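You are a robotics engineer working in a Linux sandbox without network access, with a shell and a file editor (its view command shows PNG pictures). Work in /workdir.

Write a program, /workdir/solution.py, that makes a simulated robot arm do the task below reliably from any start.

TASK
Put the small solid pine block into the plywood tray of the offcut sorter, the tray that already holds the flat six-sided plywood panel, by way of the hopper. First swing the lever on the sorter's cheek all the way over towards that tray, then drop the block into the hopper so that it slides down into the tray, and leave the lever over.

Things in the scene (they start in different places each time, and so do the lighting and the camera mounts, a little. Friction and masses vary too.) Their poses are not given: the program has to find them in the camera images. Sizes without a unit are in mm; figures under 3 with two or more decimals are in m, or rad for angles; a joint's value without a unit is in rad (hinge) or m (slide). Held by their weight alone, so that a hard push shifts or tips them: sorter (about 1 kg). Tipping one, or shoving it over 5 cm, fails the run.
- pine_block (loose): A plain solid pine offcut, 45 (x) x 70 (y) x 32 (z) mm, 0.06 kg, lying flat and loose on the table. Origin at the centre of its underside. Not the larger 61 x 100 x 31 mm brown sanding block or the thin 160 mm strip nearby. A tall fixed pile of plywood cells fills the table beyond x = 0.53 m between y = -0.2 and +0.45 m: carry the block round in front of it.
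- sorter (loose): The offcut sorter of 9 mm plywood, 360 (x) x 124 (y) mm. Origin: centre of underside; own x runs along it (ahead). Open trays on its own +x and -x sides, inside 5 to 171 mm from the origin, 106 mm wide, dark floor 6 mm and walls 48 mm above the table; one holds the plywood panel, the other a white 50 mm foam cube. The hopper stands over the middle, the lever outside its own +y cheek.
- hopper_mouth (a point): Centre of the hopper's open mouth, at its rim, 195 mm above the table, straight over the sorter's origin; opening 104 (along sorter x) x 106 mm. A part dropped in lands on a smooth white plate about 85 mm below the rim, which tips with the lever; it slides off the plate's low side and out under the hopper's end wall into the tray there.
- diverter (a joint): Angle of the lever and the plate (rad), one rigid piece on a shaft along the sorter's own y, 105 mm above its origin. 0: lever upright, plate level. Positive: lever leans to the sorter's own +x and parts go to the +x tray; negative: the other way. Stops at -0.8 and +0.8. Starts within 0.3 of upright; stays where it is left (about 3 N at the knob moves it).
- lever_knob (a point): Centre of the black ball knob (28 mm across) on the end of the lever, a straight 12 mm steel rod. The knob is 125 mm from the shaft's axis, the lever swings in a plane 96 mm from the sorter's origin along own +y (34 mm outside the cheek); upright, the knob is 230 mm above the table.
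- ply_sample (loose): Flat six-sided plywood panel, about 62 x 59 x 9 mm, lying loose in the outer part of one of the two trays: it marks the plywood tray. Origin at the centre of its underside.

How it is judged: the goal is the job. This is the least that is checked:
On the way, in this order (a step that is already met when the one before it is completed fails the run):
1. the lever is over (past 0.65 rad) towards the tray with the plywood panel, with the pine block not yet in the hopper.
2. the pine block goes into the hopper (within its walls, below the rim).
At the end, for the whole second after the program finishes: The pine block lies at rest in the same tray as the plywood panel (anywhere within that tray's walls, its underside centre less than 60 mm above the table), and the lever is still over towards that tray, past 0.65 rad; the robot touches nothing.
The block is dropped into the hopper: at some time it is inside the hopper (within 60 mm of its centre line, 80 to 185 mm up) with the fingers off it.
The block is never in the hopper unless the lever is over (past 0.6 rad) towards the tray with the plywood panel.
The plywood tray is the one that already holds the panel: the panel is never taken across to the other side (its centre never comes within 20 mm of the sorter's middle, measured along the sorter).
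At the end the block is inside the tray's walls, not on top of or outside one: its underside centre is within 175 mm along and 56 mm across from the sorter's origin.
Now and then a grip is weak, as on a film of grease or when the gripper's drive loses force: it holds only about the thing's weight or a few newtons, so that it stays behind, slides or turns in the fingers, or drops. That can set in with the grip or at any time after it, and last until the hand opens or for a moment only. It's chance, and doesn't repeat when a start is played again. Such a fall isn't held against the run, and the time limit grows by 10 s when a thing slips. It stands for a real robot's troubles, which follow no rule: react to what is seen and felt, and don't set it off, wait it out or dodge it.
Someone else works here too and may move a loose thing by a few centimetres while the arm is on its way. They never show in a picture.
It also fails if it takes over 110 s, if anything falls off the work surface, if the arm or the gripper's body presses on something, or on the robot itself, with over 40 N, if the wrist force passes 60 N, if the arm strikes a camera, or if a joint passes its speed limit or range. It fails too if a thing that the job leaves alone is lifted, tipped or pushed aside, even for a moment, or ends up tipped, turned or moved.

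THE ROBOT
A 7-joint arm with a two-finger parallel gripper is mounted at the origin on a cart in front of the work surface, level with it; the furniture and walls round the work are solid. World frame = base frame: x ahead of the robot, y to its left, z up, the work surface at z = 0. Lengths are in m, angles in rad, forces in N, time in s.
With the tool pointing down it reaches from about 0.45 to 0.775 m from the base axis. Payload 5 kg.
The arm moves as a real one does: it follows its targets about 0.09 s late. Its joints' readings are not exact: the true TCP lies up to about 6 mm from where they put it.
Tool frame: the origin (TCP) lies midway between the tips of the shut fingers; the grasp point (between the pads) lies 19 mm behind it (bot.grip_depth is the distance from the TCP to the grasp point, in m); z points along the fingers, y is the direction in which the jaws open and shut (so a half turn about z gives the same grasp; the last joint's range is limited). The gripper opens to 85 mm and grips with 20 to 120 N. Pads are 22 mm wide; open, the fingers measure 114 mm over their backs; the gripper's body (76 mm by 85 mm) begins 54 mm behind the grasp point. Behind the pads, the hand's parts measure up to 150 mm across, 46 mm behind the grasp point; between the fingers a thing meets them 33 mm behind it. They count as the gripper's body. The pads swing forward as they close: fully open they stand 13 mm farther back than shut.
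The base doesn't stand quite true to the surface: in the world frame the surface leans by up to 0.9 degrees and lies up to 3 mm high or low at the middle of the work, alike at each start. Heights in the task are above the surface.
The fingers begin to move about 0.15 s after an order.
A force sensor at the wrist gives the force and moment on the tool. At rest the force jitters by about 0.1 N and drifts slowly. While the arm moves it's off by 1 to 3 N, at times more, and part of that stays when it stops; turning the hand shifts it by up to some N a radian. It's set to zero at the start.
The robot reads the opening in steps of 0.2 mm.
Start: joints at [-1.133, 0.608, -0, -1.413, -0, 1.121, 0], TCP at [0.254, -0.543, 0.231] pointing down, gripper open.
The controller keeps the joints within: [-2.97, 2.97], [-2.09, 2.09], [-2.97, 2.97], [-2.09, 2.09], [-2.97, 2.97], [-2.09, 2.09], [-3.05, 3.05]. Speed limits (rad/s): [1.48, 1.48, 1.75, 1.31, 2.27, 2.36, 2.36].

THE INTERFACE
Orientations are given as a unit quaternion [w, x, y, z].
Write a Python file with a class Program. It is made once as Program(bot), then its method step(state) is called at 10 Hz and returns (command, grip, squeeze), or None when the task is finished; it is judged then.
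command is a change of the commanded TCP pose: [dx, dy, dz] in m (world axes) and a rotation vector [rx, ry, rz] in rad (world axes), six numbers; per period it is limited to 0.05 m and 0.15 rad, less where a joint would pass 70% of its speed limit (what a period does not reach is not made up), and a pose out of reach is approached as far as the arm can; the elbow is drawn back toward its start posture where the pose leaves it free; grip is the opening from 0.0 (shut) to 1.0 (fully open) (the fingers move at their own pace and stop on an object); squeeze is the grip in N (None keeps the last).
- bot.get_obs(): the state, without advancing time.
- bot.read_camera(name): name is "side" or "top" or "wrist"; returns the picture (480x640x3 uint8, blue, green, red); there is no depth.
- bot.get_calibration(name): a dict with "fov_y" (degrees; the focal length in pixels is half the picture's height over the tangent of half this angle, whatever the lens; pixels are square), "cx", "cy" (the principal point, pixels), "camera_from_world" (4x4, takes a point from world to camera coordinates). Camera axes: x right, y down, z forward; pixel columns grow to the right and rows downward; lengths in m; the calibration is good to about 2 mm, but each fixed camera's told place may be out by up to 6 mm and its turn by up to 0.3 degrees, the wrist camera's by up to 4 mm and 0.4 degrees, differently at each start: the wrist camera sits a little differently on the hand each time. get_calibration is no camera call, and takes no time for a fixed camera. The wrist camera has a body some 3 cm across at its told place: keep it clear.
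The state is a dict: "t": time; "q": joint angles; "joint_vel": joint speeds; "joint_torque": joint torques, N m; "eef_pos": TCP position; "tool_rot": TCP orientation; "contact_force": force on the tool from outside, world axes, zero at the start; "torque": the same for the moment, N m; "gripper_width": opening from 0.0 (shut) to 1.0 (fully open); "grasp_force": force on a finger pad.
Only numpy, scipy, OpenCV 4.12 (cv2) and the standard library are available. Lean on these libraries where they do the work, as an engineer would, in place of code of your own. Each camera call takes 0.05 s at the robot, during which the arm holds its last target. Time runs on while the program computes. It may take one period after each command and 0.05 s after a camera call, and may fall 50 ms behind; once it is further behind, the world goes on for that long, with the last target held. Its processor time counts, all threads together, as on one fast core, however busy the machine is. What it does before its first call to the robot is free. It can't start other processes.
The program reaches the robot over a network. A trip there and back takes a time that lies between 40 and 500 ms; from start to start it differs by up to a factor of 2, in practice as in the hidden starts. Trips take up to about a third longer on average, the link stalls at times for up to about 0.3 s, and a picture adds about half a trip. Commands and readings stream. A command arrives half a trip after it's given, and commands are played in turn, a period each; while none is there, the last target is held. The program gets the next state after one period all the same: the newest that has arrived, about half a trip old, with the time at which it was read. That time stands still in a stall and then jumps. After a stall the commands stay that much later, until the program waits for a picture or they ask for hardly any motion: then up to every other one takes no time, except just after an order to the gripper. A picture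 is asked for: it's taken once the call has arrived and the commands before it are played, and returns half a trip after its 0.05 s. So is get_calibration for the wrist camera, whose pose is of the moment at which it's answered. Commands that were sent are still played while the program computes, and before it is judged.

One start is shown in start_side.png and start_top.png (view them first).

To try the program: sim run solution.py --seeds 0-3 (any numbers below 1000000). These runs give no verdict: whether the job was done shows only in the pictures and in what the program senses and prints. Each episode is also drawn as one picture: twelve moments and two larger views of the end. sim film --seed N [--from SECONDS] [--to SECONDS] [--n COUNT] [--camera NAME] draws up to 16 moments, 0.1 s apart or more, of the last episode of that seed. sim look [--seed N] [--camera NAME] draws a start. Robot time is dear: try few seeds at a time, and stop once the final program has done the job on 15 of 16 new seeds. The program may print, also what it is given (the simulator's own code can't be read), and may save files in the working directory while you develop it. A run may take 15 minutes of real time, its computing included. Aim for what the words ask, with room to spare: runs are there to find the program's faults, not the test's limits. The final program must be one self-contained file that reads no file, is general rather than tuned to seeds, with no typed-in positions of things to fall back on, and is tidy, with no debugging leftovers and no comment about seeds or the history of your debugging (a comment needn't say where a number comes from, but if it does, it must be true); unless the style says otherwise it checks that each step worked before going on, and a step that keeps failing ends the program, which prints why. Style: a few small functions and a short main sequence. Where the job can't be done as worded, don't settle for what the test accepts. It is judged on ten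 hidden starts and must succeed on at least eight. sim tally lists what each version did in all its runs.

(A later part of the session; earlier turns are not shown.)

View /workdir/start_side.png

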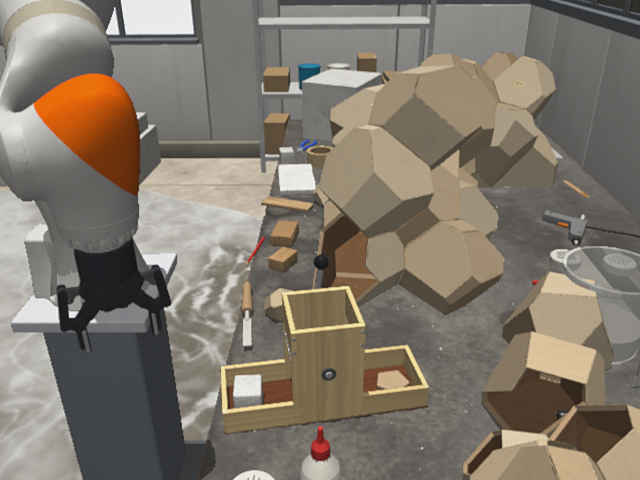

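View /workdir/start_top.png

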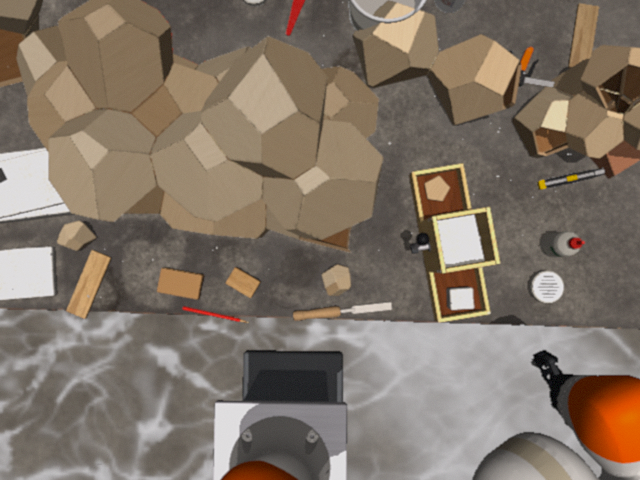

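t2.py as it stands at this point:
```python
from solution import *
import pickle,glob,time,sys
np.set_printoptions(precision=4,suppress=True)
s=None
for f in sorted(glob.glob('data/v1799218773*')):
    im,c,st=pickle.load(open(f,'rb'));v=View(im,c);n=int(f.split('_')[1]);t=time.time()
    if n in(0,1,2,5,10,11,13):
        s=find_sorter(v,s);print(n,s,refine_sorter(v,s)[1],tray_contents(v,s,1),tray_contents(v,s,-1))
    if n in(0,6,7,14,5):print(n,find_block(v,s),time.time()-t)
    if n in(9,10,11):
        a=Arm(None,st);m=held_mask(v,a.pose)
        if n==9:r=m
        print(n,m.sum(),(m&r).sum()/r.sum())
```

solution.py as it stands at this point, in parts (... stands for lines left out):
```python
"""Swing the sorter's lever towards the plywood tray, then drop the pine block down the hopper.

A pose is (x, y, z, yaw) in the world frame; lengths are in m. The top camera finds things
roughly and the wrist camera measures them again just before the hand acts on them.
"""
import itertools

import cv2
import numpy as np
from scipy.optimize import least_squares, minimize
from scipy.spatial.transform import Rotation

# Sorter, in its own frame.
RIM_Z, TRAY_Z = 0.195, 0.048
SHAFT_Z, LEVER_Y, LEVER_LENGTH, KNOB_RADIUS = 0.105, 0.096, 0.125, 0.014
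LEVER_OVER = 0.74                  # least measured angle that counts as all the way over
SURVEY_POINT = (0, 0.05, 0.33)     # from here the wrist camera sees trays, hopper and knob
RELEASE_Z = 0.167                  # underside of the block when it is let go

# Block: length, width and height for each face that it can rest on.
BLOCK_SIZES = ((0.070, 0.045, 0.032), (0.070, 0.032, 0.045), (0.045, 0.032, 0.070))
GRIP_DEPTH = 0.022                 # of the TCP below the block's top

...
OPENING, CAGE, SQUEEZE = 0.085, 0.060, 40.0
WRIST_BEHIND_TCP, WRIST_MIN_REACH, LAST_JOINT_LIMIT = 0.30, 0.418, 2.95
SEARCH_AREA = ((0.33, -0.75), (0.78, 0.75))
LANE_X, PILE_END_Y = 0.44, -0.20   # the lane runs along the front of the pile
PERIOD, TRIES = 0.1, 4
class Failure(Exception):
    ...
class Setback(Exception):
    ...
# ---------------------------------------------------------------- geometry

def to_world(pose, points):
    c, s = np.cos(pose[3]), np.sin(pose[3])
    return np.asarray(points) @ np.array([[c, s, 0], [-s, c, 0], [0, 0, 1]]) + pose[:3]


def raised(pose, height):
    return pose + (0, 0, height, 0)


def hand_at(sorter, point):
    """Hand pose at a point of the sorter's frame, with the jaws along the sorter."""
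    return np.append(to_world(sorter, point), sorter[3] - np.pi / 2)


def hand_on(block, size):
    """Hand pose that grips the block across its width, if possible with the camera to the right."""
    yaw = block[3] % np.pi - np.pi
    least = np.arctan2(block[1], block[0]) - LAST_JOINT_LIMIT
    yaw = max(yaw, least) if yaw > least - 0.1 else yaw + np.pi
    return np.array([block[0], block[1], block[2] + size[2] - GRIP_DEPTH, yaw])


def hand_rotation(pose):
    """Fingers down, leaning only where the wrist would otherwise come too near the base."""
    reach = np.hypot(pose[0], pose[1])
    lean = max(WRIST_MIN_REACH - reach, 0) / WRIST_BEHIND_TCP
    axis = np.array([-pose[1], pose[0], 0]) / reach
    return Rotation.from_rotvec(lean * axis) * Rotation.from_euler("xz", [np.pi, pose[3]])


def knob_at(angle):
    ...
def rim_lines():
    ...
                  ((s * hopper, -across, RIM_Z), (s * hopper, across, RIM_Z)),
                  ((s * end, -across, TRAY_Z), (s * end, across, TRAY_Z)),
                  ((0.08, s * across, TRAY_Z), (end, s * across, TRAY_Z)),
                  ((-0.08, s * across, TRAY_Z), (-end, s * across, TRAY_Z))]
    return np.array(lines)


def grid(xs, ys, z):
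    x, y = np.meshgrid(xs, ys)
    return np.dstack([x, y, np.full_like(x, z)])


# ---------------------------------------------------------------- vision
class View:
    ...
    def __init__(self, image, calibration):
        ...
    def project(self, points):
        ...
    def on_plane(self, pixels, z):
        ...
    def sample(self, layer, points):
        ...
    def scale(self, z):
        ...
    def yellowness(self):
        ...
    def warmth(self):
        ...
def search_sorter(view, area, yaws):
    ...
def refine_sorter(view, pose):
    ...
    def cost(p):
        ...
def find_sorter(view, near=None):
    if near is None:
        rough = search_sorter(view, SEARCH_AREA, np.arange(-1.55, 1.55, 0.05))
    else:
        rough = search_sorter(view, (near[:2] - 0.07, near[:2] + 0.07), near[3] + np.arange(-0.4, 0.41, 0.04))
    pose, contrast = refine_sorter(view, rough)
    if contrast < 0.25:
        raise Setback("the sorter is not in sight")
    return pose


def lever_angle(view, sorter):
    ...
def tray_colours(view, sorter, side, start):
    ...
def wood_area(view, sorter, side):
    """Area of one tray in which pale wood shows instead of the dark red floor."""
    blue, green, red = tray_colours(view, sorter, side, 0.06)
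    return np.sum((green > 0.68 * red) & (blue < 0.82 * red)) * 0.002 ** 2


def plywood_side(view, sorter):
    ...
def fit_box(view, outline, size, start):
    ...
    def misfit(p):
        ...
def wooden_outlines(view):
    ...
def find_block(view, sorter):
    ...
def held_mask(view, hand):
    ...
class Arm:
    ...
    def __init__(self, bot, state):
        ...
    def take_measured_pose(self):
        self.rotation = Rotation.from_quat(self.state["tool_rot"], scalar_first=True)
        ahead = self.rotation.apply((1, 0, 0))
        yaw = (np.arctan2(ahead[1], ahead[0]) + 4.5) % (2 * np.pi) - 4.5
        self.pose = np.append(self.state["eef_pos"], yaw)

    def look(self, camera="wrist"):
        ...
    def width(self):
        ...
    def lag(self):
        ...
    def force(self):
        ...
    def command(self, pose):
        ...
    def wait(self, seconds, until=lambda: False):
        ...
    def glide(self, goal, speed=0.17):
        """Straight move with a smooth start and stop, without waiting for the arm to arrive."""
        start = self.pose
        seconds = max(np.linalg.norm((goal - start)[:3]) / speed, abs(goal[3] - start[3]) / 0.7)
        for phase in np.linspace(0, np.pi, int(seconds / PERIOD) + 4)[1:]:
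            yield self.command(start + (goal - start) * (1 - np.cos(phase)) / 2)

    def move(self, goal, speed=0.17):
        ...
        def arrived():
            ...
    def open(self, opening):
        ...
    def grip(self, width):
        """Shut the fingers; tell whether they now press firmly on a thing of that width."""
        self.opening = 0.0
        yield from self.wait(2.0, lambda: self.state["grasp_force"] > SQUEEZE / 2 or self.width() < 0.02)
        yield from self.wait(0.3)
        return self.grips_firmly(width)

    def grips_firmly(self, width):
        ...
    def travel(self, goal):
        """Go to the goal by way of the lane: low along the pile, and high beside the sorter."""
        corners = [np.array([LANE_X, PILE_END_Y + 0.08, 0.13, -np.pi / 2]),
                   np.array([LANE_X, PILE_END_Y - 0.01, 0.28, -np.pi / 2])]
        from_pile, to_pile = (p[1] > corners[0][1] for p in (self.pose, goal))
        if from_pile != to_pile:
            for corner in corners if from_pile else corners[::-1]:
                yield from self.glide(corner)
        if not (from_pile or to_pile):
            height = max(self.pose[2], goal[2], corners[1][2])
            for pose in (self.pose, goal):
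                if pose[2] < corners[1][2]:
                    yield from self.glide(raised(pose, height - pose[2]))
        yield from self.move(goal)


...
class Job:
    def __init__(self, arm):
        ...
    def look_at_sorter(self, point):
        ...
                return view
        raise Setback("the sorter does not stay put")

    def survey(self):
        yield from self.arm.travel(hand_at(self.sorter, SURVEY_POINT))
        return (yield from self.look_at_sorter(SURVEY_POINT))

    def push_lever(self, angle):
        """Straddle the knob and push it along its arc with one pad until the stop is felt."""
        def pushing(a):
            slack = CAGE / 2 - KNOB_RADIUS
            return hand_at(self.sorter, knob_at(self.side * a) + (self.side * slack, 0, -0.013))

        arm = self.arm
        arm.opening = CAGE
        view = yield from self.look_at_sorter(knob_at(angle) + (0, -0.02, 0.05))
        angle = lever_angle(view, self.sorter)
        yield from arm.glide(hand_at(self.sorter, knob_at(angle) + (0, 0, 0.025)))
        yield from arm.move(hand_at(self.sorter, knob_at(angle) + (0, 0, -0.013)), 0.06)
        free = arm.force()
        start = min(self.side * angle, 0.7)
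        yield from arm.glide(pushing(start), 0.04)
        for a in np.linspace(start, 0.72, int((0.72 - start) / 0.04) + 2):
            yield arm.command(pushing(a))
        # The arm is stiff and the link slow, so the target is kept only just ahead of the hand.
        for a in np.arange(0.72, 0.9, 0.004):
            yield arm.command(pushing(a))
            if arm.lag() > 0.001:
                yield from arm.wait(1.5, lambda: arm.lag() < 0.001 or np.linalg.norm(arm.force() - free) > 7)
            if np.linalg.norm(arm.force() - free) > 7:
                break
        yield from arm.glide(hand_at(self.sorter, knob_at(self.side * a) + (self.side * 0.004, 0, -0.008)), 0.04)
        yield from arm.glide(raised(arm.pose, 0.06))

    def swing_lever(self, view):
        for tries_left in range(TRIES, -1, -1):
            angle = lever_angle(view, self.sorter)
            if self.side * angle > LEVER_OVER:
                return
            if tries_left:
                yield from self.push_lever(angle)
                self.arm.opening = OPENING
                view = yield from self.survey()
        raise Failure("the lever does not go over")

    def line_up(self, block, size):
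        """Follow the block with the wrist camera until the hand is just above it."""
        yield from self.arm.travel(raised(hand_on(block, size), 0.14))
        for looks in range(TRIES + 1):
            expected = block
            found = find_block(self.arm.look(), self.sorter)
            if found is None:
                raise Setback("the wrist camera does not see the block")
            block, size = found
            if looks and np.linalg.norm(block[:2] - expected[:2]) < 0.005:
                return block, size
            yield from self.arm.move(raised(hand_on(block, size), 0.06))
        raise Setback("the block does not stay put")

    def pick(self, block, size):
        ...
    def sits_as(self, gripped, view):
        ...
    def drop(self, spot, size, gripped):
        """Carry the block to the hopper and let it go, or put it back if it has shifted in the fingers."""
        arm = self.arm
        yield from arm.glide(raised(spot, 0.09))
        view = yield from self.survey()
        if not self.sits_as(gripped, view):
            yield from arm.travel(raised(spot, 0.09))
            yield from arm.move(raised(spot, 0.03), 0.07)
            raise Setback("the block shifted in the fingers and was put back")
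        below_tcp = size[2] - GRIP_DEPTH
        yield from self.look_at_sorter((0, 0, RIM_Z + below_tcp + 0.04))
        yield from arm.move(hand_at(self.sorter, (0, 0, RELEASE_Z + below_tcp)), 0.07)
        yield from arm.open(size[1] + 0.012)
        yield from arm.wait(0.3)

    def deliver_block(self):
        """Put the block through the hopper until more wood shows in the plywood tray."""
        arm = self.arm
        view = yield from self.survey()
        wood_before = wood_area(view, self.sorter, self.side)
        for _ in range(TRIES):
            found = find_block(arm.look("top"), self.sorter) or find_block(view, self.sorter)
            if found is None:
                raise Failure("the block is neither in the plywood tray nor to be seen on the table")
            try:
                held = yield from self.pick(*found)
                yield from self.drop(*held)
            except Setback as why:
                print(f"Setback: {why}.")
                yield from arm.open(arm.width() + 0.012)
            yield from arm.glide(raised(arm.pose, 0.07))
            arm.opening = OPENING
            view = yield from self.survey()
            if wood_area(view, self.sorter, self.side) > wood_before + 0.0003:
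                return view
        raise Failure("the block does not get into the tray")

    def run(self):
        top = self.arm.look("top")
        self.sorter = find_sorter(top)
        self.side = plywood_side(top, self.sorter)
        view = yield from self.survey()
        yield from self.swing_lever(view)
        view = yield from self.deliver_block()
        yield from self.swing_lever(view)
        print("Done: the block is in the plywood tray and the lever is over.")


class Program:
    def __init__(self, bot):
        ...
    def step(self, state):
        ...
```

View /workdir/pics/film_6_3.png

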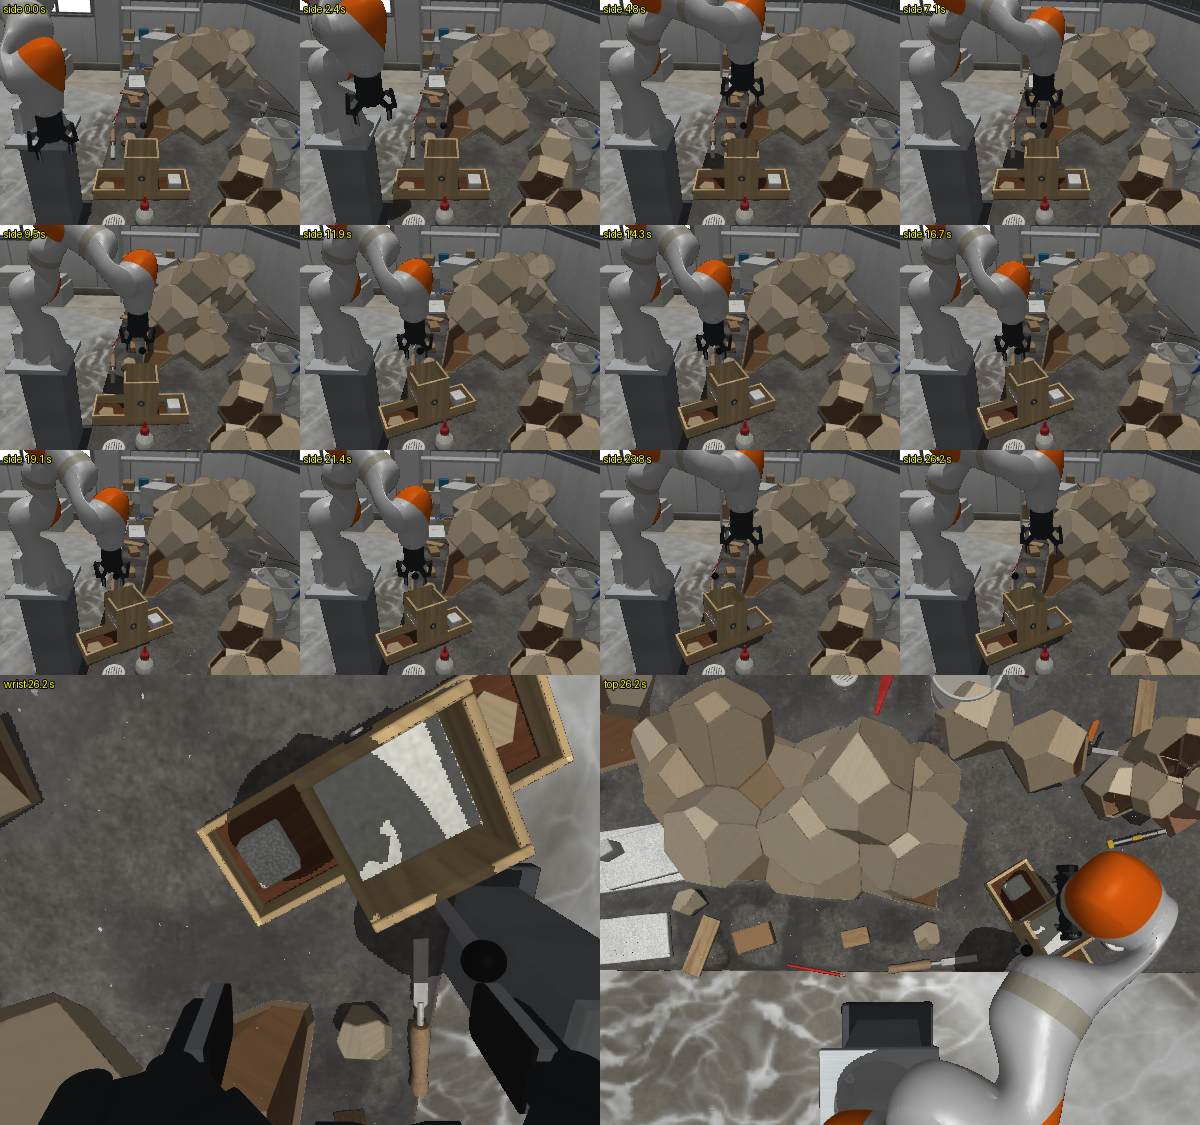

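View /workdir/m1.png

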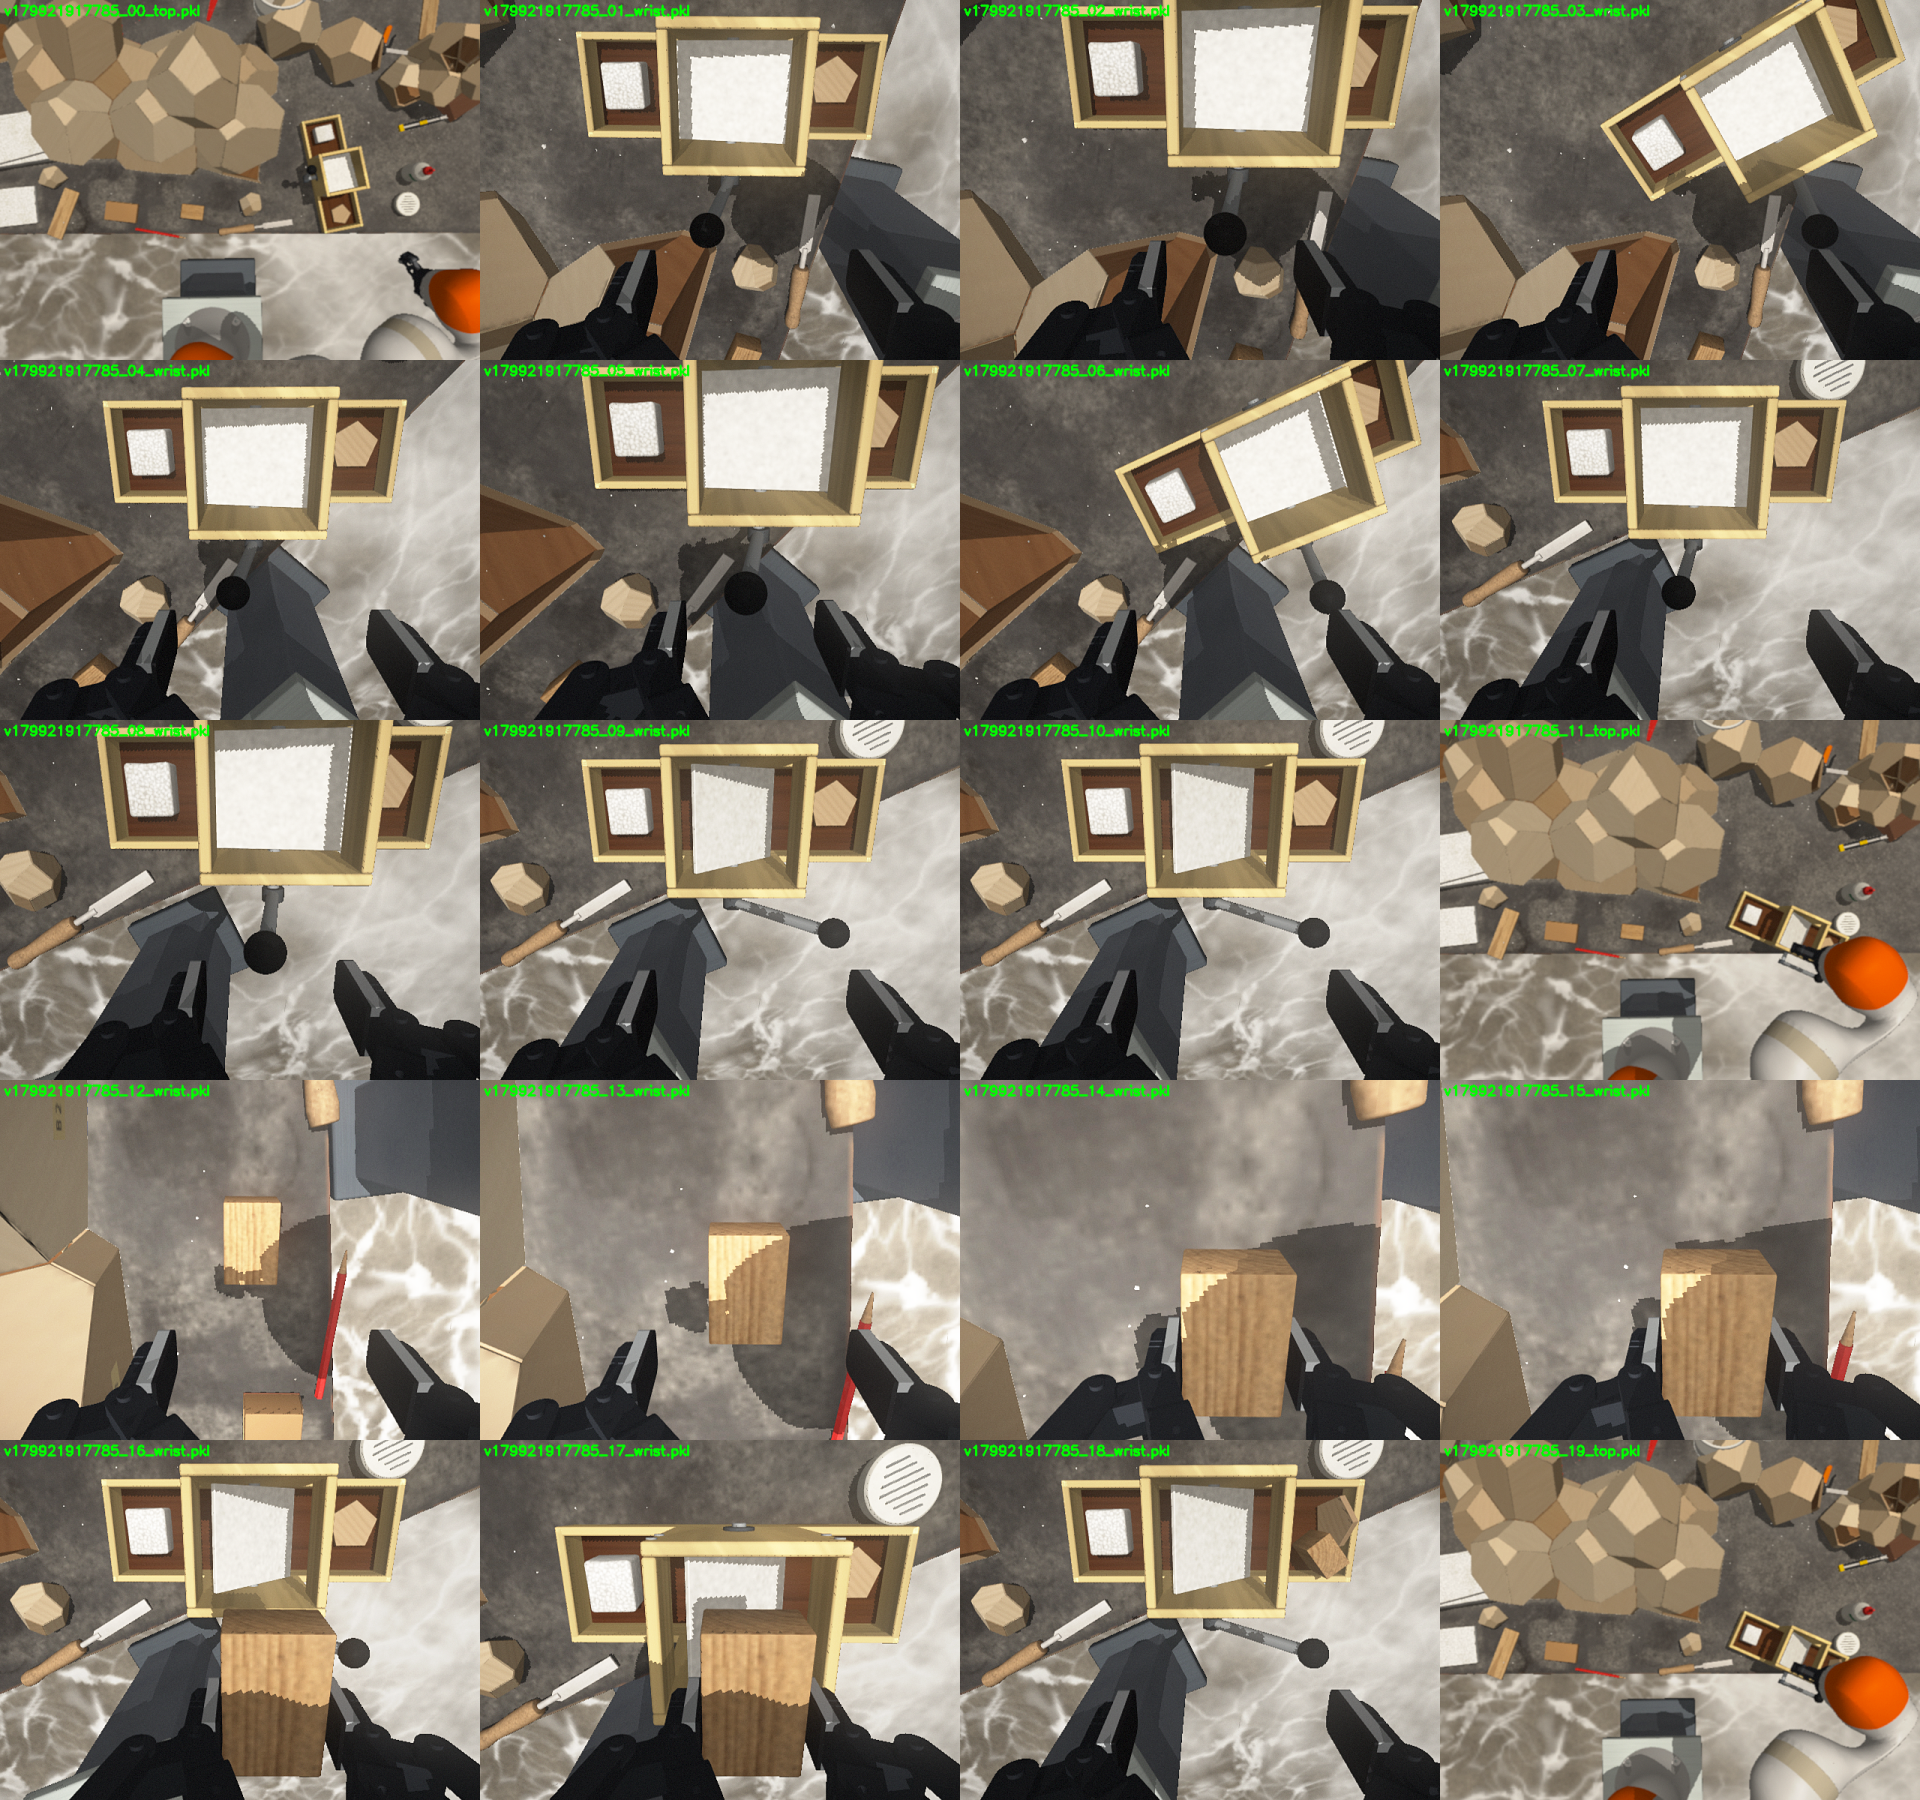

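```bash
cd /workdir; python3 - <<'E'
s=open('solution.py').read()
def rep(a,b,new):
    global s
    i=s.index(a);j=s.index(b,i);s=s[:i]+new+s[j:]
s=s.replace('''A pose is (x, y, z, yaw) in the world frame; lengths are in m. The top camera finds things
roughly and the wrist camera measures them again just before the hand acts on them.
''','''A pose is (x, y, z, yaw) in the world frame; the hand's has a fifth number, its tilt in the plane
of the jaws. Lengths are in m. The top camera finds things roughly and the wrist camera measures
them again just before the hand acts on them.

A sideways push on the upright lever slides the sorter instead of turning the lever. So the hand
grips the knob and turns with the lever, and pushes only the last, downhill part of the swing.
''')
s=s.replace('''SURVEY_POINT =''','''TURN_TO, PUSH_FROM = 0.6, 0.45     # lever angles between which turning gives way to pushing
HAND_TILTS = (-0.4, 0.15)          # that the arm can reach at the knob
KNOB_DEPTH = 0.013                 # of the TCP beyond the knob's centre
SURVEY_POINT =''')
rep('def raised','def hand_on','''def raised(pose, height):
    return np.r_[pose[:2], pose[2] + height, pose[3:]]


def hand_at(sorter, point, tilt=0.0):
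    """Hand pose at a point of the sorter's frame, jaws along the sorter, tilted like the lever."""
    return np.r_[to_world(sorter, point), sorter[3] - np.pi / 2, tilt]


def hand_at_knob(sorter, angle, tilt=0.0, ahead=0.0):
    fingers = -KNOB_DEPTH * np.array([np.sin(tilt), 0, np.cos(tilt)])
    return hand_at(sorter, knob_at(angle) + fingers + (ahead, 0, 0), tilt)


''')
s=s.replace("GRIP_DEPTH, yaw])","GRIP_DEPTH, yaw, 0])")
s=s.replace('"xz", [np.pi, pose[3]]','"xz", [np.pi - pose[4], pose[3]]')
s=s.replace("+ pose[:3]\n","+ pose[:3]\n")
s=s.replace("return np.sum((green > 0.68 * red) & (blue < 0.82 * red)) * 0.002 ** 2","return np.sum((green - blue > 0.48 * (red - blue)) & (blue < 0.85 * red)) * 0.002 ** 2")
s=s.replace('''        ahead = self.rotation.apply((1, 0, 0))
        yaw = (np.arctan2(ahead[1], ahead[0]) + 4.5) % (2 * np.pi) - 4.5
        self.pose = np.append(self.state["eef_pos"], yaw)''','''        roll, _, yaw = self.rotation.as_euler("xyz")
        yaw -= 2 * np.pi * (yaw > np.pi / 2)
        self.pose = np.r_[self.state["eef_pos"], yaw, np.pi - roll % (2 * np.pi)]''')
s=s.replace("abs(goal[3] - start[3]) / 0.7","np.abs(goal - start)[3:].max() / 0.6")
s=s.replace("0.13, -np.pi / 2]","0.13, -np.pi / 2, 0]").replace("0.28, -np.pi / 2]","0.28, -np.pi / 2, 0]")
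s=s.replace("if contrast < 0.25","if contrast < 0.3")
rep('    def push_lever','    def line_up','''    def straddle_knob(self, angle):
        """Lower the open fingers on either side of the knob; return the lever's angle."""
        self.arm.opening = CAGE
        view = yield from self.look_at_sorter(knob_at(angle) + (0, -0.02, 0.05))
        angle = lever_angle(view, self.sorter)
        yield from self.arm.glide(raised(hand_at_knob(self.sorter, angle), 0.035))
        yield from self.arm.glide(hand_at_knob(self.sorter, angle), 0.06)
        return angle

    def turn_lever(self, angle):
        """Grip the straddled knob, turn the hand about the shaft and let go; return the new angle."""
        arm = self.arm
        swing = self.side * min(TURN_TO - self.side * angle, HAND_TILTS[1] - HAND_TILTS[0])
        tilt = HAND_TILTS[self.side > 0] - swing
        yield from arm.move(hand_at_knob(self.sorter, angle, tilt))
        free, give = arm.force(), 0.0
        if (yield from arm.grip(2 * KNOB_RADIUS)):
            for turned in swing * ease(25):
                give += 1e-5 * (arm.force() - free)[2]    # yield, so as not to press or lift the sorter
                yield arm.command(raised(hand_at_knob(self.sorter, angle + turned, tilt + turned), give))
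            angle += swing
            yield from arm.wait(0.2)
        yield from arm.open(CAGE)
        yield from arm.move(hand_at_knob(self.sorter, angle))
        view = arm.look()
        self.sorter = find_sorter(view, self.sorter)
        return lever_angle(view, self.sorter)

    def push_lever(self, angle):
        """Push the straddled knob along its arc with one pad until the stop is felt."""
        def pushing(a):
            return hand_at_knob(self.sorter, self.side * a, ahead=self.side * (CAGE / 2 - KNOB_RADIUS))

        def at_stop():
            return np.linalg.norm(arm.force() - free) > 6

        arm, free, start = self.arm, self.arm.force(), min(self.side * angle, 0.73)
        yield from arm.glide(pushing(start), 0.04)
        for a in start + (0.73 - start) * ease(8):
            yield arm.command(pushing(a))
        # The arm is stiff and the link slow, so the target is kept only just ahead of the hand.
        for a in np.arange(0.73, 0.88, 0.008):
            yield arm.command(pushing(a))
            yield from arm.wait(1.5, lambda: arm.lag() < 0.0005 or at_stop())
            if at_stop():
                break
        yield from arm.glide(raised(hand_at_knob(self.sorter, self.side * a), 0.008), 0.04)

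    def swing_lever(self, view):
        """Get the lever to its stop; return a survey view that shows it there."""
        for _ in range(TRIES):
            angle = lever_angle(view, self.sorter)
            if self.side * angle > LEVER_OVER:
                return view
            angle = yield from self.straddle_knob(angle)
            for _ in range(TRIES):
                if self.side * angle < PUSH_FROM:
                    angle = yield from self.turn_lever(angle)
            if self.side * angle < PUSH_FROM:
                raise Failure("the lever does not turn")
            yield from self.push_lever(angle)
            yield from self.arm.glide(raised(self.arm.pose, 0.06))
            self.arm.opening = OPENING
            view = yield from self.survey()
        raise Failure("the lever does not reach its stop")

''')
s=s.replace('''def grid(xs''','''def ease(steps):
    """Shares of the way, one per period, for a motion that starts and stops smoothly."""
    return (1 - np.cos(np.linspace(0, np.pi, steps + 1)[1:])) / 2


def grid(xs''')
s=s.replace('''        for phase in np.linspace(0, np.pi, int(seconds / PERIOD) + 4)[1:]:
            yield self.command(start + (goal - start) * (1 - np.cos(phase)) / 2)''','''        for share in ease(int(seconds / PERIOD) + 3):
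            yield self.command(start + share * (goal - start))''')
s=s.replace('''    def deliver_block(self):''','''    def deliver_block(self, view):''').replace('''        view = yield from self.survey()
        wood_before''','''        wood_before''').replace('''        yield from self.swing_lever(view)
        view = yield from self.deliver_block()''','''        view = yield from self.swing_lever(view)
        view = yield from self.deliver_block(view)''')
s=s.replace("self.width() < 0.02)","self.width() < width / 2)")
open('solution.py','w').write(s)
E
cat > t3.py <<'E'
from solution import *
import pickle,glob
for tag,ns,side in(('v179921917785',(0,1,4,7,10,18),-1),('v1799218773',(0,1,5,13),-1)):
  s=None
  for n in ns:
    f=glob.glob(f'data/{tag}_{n:02d}*')[0];im,c,st=pickle.load(open(f,'rb'));v=View(im,c)
    s=find_sorter(v,s if n<2 or tag=='v1799218773' else np.array([.44,-.41,0,{4:.7}.get(n,1.1)]));b,g,r=tray_colours(v,s,side,.06)
    print(n,wood_area(v,s,side),np.histogram((g-b)/(r-b+1e-3),np.arange(.1,1,.06))[0])
E
python3 t3.py
cp dbg.py dbg2.py; cat >> dbg2.py <<'E'
_tl=Job.turn_lever
def _t2(self,a):
    _S['log']=1;r=yield from _tl(self,a);_S['log']=0;return r
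Job.turn_lever=_t2
_pl=Job.push_lever
def _t3(self,a):
    _S['log']=3;r=yield from _pl(self,a);_S['log']=0;return r
Job.push_lever=_t3
_st2=Program.step
def _ps2(self,state):
    _S['k']=_S.get('k',0)+1
    if _S.get('log') and _S['k']%(_S['log']+1)==0:print('   %.1f'%state['t'],state['eef_pos'],state['contact_force'].round(1),state['torque'].round(2),'%.4f %.0f lag %.4f'%(self.arm.width(),state['grasp_force'],self.arm.lag()))
    return _st2(self,state)
Program.step=_ps2
E
cat solution.py dbg2.py > dev.py; sim run dev.py --seeds 1
```

```text
0 0.005039999999999999 [  0   0   0  38 777 660 199 693 134 233  64   2   0   0   0]
1 0.006212 [  0   0   1  21 418 330  67 478 558 468 363  88   7   0   1]
4 0.00626 [  0   0   0  14 416 319  90 501 614 422 312 101   9   1   1]
7 0.006336 [  0   0   0  20 406 308 114 586 604 419 313  26   3   0   1]
10 0.006332 [  0   0   1  78 686 404 106 421 565 275  85 179   0   0   0]
18 0.00712 [  0   0   1  68 571 312 354 693 314 219 107 160   1   0   0]
0 0.003456 [   0    0    0    2 1114  750  203  656   75    0    0    0    0    0
    0]
1 0.006019999999999999 [  1  12  66 206 346 218 115 252 686 356  56  92   4   6   8]
5 0.005828 [  2   9  64 314 685 245  56 237 687 367  40  92   0   0   0]
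13 0.00678 [  0   8  32 235 614 180 215 608 513 272  26  95   1   1   0]
seed 1: ran (68.44 s, 1.12 s of it while the program computed)
  peaks (forces smoothed over 0.04 s; joint_speed as a share of its limit): {'wrist_N': 16.4, 'joint_speed': 0.57}
  printed:
    tag 179921946402
    [0] 0.0 refine_sorter [ 0.5377 -0.3793  0.0012  0.1822] 0.8360856771469116
    [0] 0.0 plywood_side -1
    [1] 4.5 refine_sorter [ 0.5407 -0.3841  0.0089  0.1732] 0.8490720987319946
    [1] 4.5 lever_angle 0.18500000000000083
    [2] 6.2 refine_sorter [ 0.5409 -0.3843  0.009   0.1726] 0.7055593132972717
    [2] 6.2 lever_angle 0.18500000000000083
       8.3 [ 0.5471 -0.2857  0.2306] [-0.1  0.3 -0.4] [-0.02  0.01  0.  ] 0.0600 0 lag 0.0116
       8.5 [ 0.547  -0.2858  0.2243] [-0.8  0.  -0.2] [ 0.01  0.01 -0.  ] 0.0600 0 lag 0.0024
       8.7 [ 0.5464 -0.2859  0.2239] [-0.3  0.1 -0.2] [ 0.02 -0.03  0.  ] 0.0600 0 lag 0.0016
       8.9 [ 0.5456 -0.286   0.224 ] [ 0.5  0.2 -0.3] [ 0.04 -0.19 -0.01] 0.0600 0 lag 0.0008
       9.1 [ 0.5452 -0.286   0.224 ] [ 0.1 -0.  -0.1] [ 0.04 -0.17  0.  ] 0.0600 0 lag 0.0002
       9.3 [ 0.5452 -0.2861  0.224 ] [0.2 0.1 0.1] [ 0.04 -0.15  0.  ] 0.0600 0 lag 0.0000
       9.5 [ 0.5452 -0.2861  0.2241] [-0.  -0.1 -0. ] [ 0.04 -0.18  0.  ] 0.0600 0 lag 0.0000
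       9.7 [ 0.5451 -0.2861  0.2241] [-2.5 -0.5  4.4] [-0.07  0.5  -0.02] 0.0457 1 lag 0.0000
       9.9 [ 0.5451 -0.2861  0.2243] [-1.8  1.1  7.2] [ 0.11  0.56 -0.06] 0.0255 39 lag 0.0003
       10.1 [ 0.5451 -0.2861  0.2243] [-2.1  0.6  7.2] [ 0.11  0.56 -0.07] 0.0255 39 lag 0.0003
       10.3 [ 0.5451 -0.2861  0.2243] [-2.1  0.8  7.3] [ 0.13  0.55 -0.05] 0.0255 39 lag 0.0009
       10.5 [ 0.545  -0.2862  0.2244] [ 2.1 -0.2  3.6] [-0.1  -0.25 -0.01] 0.0255 39 lag 0.0038
       10.7 [ 0.5433 -0.2864  0.2247] [2.3 0.2 1.1] [-0.01 -0.28  0.01] 0.0253 39 lag 0.0076
       10.9 [ 0.5397 -0.287   0.2253] [1.6 0.9 0.5] [ 0.05 -0.15  0.01] 0.0253 39 lag 0.0107
       11.1 [ 0.5346 -0.2879  0.2259] [ 1.4  0.9 -0.1] [ 0.13 -0.05  0.02] 0.0253 39 lag 0.0135
       11.3 [ 0.5286 -0.2889  0.2263] [0.9 2.1 1.1] [0.19 0.07 0.02] 0.0253 39 lag 0.0152
       11.5 [ 0.5214 -0.2901  0.2264] [0.6 1.1 2. ] [0.3  0.21 0.06] 0.0253 39 lag 0.0160
       11.7 [ 0.5135 -0.2914  0.2259] [0.3 2.  3.5] [0.36 0.35 0.09] 0.0253 39 lag 0.0158
       11.9 [ 0.5064 -0.2927  0.225 ] [-0.5  2.1  4.7] [0.4  0.49 0.18] 0.0253 40 lag 0.0143
       12.1 [ 0.4996 -0.2938  0.2237] [-1.4  2.7  4.1] [0.4  0.59 0.23] 0.0253 40 lag 0.0125
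       12.3 [ 0.4938 -0.2948  0.2222] [-1.2  2.   3.7] [0.37 0.67 0.28] 0.0253 40 lag 0.0094
       12.5 [ 0.4897 -0.2955  0.221 ] [-2.   2.9  3.7] [0.35 0.69 0.29] 0.0253 39 lag 0.0061
       12.7 [ 0.4865 -0.2961  0.22  ] [-1.4  2.   1.7] [0.29 0.78 0.29] 0.0253 39 lag 0.0026
       12.9 [ 0.4855 -0.2963  0.2196] [-0.4  1.9  0.2] [0.15 0.74 0.25] 0.0253 39 lag 0.0004
       13.1 [ 0.4854 -0.2963  0.2196] [-0.5  1.4  0.4] [0.1  0.82 0.23] 0.0253 39 lag 0.0002
       13.3 [ 0.4855 -0.2965  0.2197] [0.1 0.2 0.3] [-0.08  0.44  0.01] 0.0253 0 lag 0.0002
       13.5 [ 0.4855 -0.2965  0.2197] [0.1 0.1 0.4] [-0.07  0.41  0.01] 0.0547 0 lag 0.0000
       13.7 [ 0.4855 -0.2965  0.2197] [0.1 0.1 0.2] [-0.1   0.41  0.01] 0.0600 0 lag 0.0006
       13.9 [ 0.4852 -0.2965  0.2196] [-1.1  0.2 -0.3] [-0.06  0.45 -0.01] 0.0600 0 lag 0.0022
       14.1 [ 0.4843 -0.2965  0.2191] [-0.7  0.  -0. ] [-0.06  0.34 -0.01] 0.0600 0 lag 0.0034
       14.3 [ 0.4828 -0.2967  0.2185] [-0.4  0.1  0.8] [-0.04  0.19 -0.01] 0.0600 0 lag 0.0032
       14.5 [ 0.4814 -0.2971  0.218 ] [0.8 0.7 0.3] [ 0.02  0.04 -0.  ] 0.0600 0 lag 0.0017
       14.7 [ 0.4807 -0.2973  0.2178] [ 0.4 -0.   0.4] [-0.   -0.02 -0.01] 0.0600 0 lag 0.0005
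    [3] 14.8 refine_sorter [ 0.5406 -0.3843  0.0075  0.1743] 0.45192813873291016
    [3] 14.8 lever_angle -0.3349999999999995
       15.7 [ 0.4805 -0.2974  0.2178] [-0.1  0.   0.2] [ 0.   -0.   -0.01] 0.0600 0 lag 0.0003
       15.9 [ 0.4806 -0.2973  0.2178] [0.  0.4 0.1] [ 0.  0. -0.] 0.0600 0 lag 0.0031
       16.1 [ 0.4821 -0.297   0.2177] [-0.1 -0.1 -0.3] [-0.01  0.03 -0.01] 0.0600 0 lag 0.0042
       16.3 [ 0.4845 -0.2967  0.2176] [-0.7  0.4 -0.1] [-0.02  0.16 -0.01] 0.0600 0 lag 0.0018
       16.5 [ 0.4851 -0.2966  0.2176] [-0.4 -0.1  0. ] [-0.02  0.14  0.  ] 0.0600 0 lag 0.0003
       16.7 [ 0.4852 -0.2966  0.2176] [-0.2 -0.  -0.1] [-0.02  0.16 -0.  ] 0.0600 0 lag 0.0000
       16.9 [ 0.4852 -0.2966  0.2176] [-0.3 -0.2 -0. ] [-0.02  0.14  0.  ] 0.0600 0 lag 0.0000
       17.1 [ 0.4851 -0.2965  0.2176] [-6.6  0.4  3.2] [0.01 1.2  0.02] 0.0457 2 lag 0.0000
       force 7.3 at 17.1 [-6.6  0.4  3.2] [ 0.4851 -0.2965  0.2176]
       17.3 [ 0.4851 -0.2966  0.2177] [-3.2  0.9  5.3] [ 0.15  0.67 -0.02] 0.0255 39 lag 0.0001
       17.5 [ 0.4851 -0.2966  0.2177] [-3.4  1.2  5.6] [ 0.14  0.67 -0.03] 0.0255 39 lag 0.0001
       17.7 [ 0.4851 -0.2966  0.2177] [-3.6  0.8  5.5] [ 0.15  0.65 -0.04] 0.0255 39 lag 0.0004
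       17.9 [ 0.4851 -0.2966  0.2177] [-1.1  1.4  4.8] [ 0.2   0.36 -0.03] 0.0255 39 lag 0.0017
       18.1 [ 0.4845 -0.2967  0.2176] [0.9 1.3 2.3] [ 0.15  0.02 -0.04] 0.0255 39 lag 0.0037
       18.3 [ 0.4828 -0.2969  0.2169] [ 2.1  0.7 -0.2] [ 0.07 -0.   -0.04] 0.0255 39 lag 0.0053
       18.5 [ 0.4807 -0.2973  0.2161] [ 1.5  0.2 -0.4] [-0.01  0.06 -0.02] 0.0255 39 lag 0.0065
       18.7 [ 0.4779 -0.2978  0.2148] [ 2.1  0.  -1.1] [-0.02  0.14 -0.01] 0.0255 39 lag 0.0075
       18.9 [ 0.4748 -0.2983  0.2133] [ 1.7  0.2 -0.6] [-0.01  0.18  0.  ] 0.0255 39 lag 0.0079
       19.1 [ 0.4714 -0.2989  0.2115] [ 1.6  0.  -1.5] [-0.01  0.23  0.02] 0.0255 39 lag 0.0077
       19.3 [ 0.4685 -0.2994  0.2098] [ 1.9  0.  -1.5] [-0.01  0.26  0.05] 0.0255 39 lag 0.0071
       19.4 [ 0.4657 -0.2999  0.2081] [ 1.6 -0.  -1.1] [-0.02  0.32  0.06] 0.0255 39 lag 0.0062
       19.7 [ 0.463  -0.3004  0.2063] [ 0.8  0.7 -1.2] [-0.    0.36  0.09] 0.0255 39 lag 0.0048
       19.9 [ 0.4612 -0.3007  0.205 ] [ 1.7  0.6 -1.6] [0.01 0.37 0.11] 0.0255 39 lag 0.0030
       20.1 [ 0.46   -0.3009  0.2042] [ 0.9  0.3 -0.8] [-0.04  0.33  0.08] 0.0255 39 lag 0.0013
       20.3 [ 0.4595 -0.301   0.2038] [ 1.2  0.8 -0.6] [-0.01  0.37  0.08] 0.0255 39 lag 0.0003
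       20.5 [ 0.4595 -0.301   0.2038] [ 0.9  0.5 -0.4] [-0.04  0.41  0.07] 0.0255 39 lag 0.0001
       20.7 [ 0.4594 -0.3011  0.2038] [-0.1 -0.1 -0.2] [-0.07  0.41 -0.  ] 0.0255 0 lag 0.0001
       20.9 [ 0.4594 -0.3011  0.2038] [-0.2 -0.3 -0.2] [-0.07  0.43 -0.03] 0.0547 0 lag 0.0000
       21.1 [ 0.4594 -0.3011  0.2038] [-0.3 -0.2  0. ] [-0.08  0.41  0.01] 0.0600 0 lag 0.0006
       21.3 [ 0.4592 -0.3011  0.2037] [-0.7  0.  -0.5] [-0.09  0.45  0.01] 0.0600 0 lag 0.0021
       21.5 [ 0.4583 -0.3011  0.2034] [-0.8 -0.2  0.1] [-0.07  0.35 -0.01] 0.0600 0 lag 0.0032
       21.7 [ 0.4568 -0.3013  0.203 ] [-0.2  0.   0.8] [-0.04  0.22 -0.  ] 0.0600 0 lag 0.0032
       21.9 [ 0.4554 -0.3016  0.2027] [ 0.3 -0.4  0.6] [0.   0.04 0.  ] 0.0600 0 lag 0.0016
       22.1 [ 0.4546 -0.3019  0.2026] [0.9 0.2 0.1] [-0.01 -0.02 -0.02] 0.0600 0 lag 0.0005
    [4] 22.2 refine_sorter [ 0.5424 -0.385   0.0103  0.1706] 0.32226839661598206
    [4] 22.2 lever_angle -0.5849999999999997
       23.0 [ 0.4544 -0.302   0.2026] [ 0.  -0.   0.1] [-0.01  0.   -0.01] 0.0600 0 lag 0.0010
       23.4 [ 0.4515 -0.3027  0.2036] [ 0.2  0.  -0.1] [-0.01 -0.02  0.01] 0.0600 0 lag 0.0112
       23.8 [ 0.4425 -0.3048  0.2064] [0.2 0.2 0.1] [ 0.01 -0.   -0.01] 0.0600 0 lag 0.0065
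       24.2 [ 0.4356 -0.306   0.2015] [1.9 0.5 2.7] [ 0.09 -0.44  0.03] 0.0600 1 lag 0.0123
       24.6 [ 0.4285 -0.3073  0.1956] [1.8 0.1 1.5] [ 0.05 -0.41  0.01] 0.0600 1 lag 0.0014
       25.0 [ 0.4279 -0.3074  0.195 ] [1.8 0.4 1.6] [ 0.04 -0.4   0.02] 0.0600 1 lag 0.0012
       25.4 [ 0.4271 -0.3075  0.1943] [1.7 0.4 1.8] [ 0.05 -0.39  0.  ] 0.0600 1 lag 0.0011
       25.8 [ 0.4264 -0.3076  0.1937] [1.6 0.4 2.1] [ 0.06 -0.4   0.01] 0.0600 1 lag 0.0011
       26.2 [ 0.4257 -0.3078  0.193 ] [1.2 0.5 1.9] [ 0.04 -0.37 -0.01] 0.0600 1 lag 0.0012
       26.6 [ 0.425  -0.3079  0.1923] [1.2 0.7 2.2] [ 0.05 -0.35  0.  ] 0.0600 1 lag 0.0012
       27.0 [ 0.4243 -0.308   0.1916] [1.1 0.6 2.6] [ 0.03 -0.28  0.01] 0.0600 1 lag 0.0012
       27.4 [ 0.4236 -0.3081  0.1909] [0.8 0.5 2.9] [ 0.01 -0.26  0.  ] 0.0600 1 lag 0.0012
       27.8 [ 0.4229 -0.3082  0.1903] [0.3 0.2 3.4] [ 0.01 -0.21 -0.02] 0.0600 1 lag 0.0012
       28.2 [ 0.4226 -0.3083  0.19  ] [0.9 0.4 3.8] [ 0.03 -0.2   0.01] 0.0600 1 lag 0.0012
       28.6 [ 0.4219 -0.3084  0.1893] [ 0.9 -0.1  3.9] [ 0.01 -0.16 -0.01] 0.0600 1 lag 0.0012
       29.0 [ 0.4212 -0.3086  0.1886] [0.4 0.  4.2] [ 0.   -0.08 -0.  ] 0.0600 1 lag 0.0012
       29.4 [ 0.4207 -0.3086  0.1878] [2.1 0.5 2.4] [ 0.06 -0.4   0.01] 0.0600 1 lag 0.0012
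       29.8 [ 0.4203 -0.3088  0.1873] [4.  1.4 6.2] [ 0.24 -0.92  0.02] 0.0600 3 lag 0.0029
       30.2 [ 0.4254 -0.3077  0.1898] [-0.5  0.2 -0.4] [-0.02  0.01  0.01] 0.0600 0 lag 0.0142
    [5] 33.4 refine_sorter [ 0.5417 -0.3841  0.0087  0.1665] 0.7896769642829895
    [5] 33.4 lever_angle -0.7849999999999999
    [5] 33.4 wood_area 0.006168
    [6] 33.4 find_block [0.4246 0.0637 0.0029 1.435 ] (0.07, 0.045, 0.032)
    [7] 38.8 find_block [0.4301 0.0585 0.0005 1.4332] (0.07, 0.045, 0.032)
    [8] 40.6 find_block [0.4303 0.0584 0.0025 1.4248] (0.07, 0.045, 0.032)
       force 14.2 at 43.6 [-2.3 -0.8 14. ] [0.4304 0.0584 0.0127]
    The grip did not hold; taking the block again.
    [9] 46.3 find_block [0.4319 0.0578 0.0022 1.4232] (0.07, 0.045, 0.032)
    [10] 48.1 find_block [0.4322 0.0581 0.0022 1.4259] (0.07, 0.045, 0.032)
       force 23.6 at 50.8 [-2.2 -0.3 23.4] [0.4322 0.0581 0.0123]
    [12] sits 0.997 w 0.0441 F 40.8 32176
    [13] 58.7 refine_sorter [ 0.5417 -0.3845  0.0082  0.1662] 0.7009193897247314
    [13] sits 0.995 w 0.0441 F 40.8 32176
    [14] 60.6 refine_sorter [ 0.5422 -0.3849  0.0092  0.1653] 0.6727167367935181
    [15] 66.3 refine_sorter [ 0.5417 -0.3843  0.009   0.1657] 0.7896900177001953
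    [15] 66.3 wood_area 0.007836
    [15] 66.3 lever_angle -0.7749999999999999
    Done: the block is in the plywood tray and the lever is over.
seed 1 drawn, picture: /workdir/pics/film_7_1.png
1 run
```

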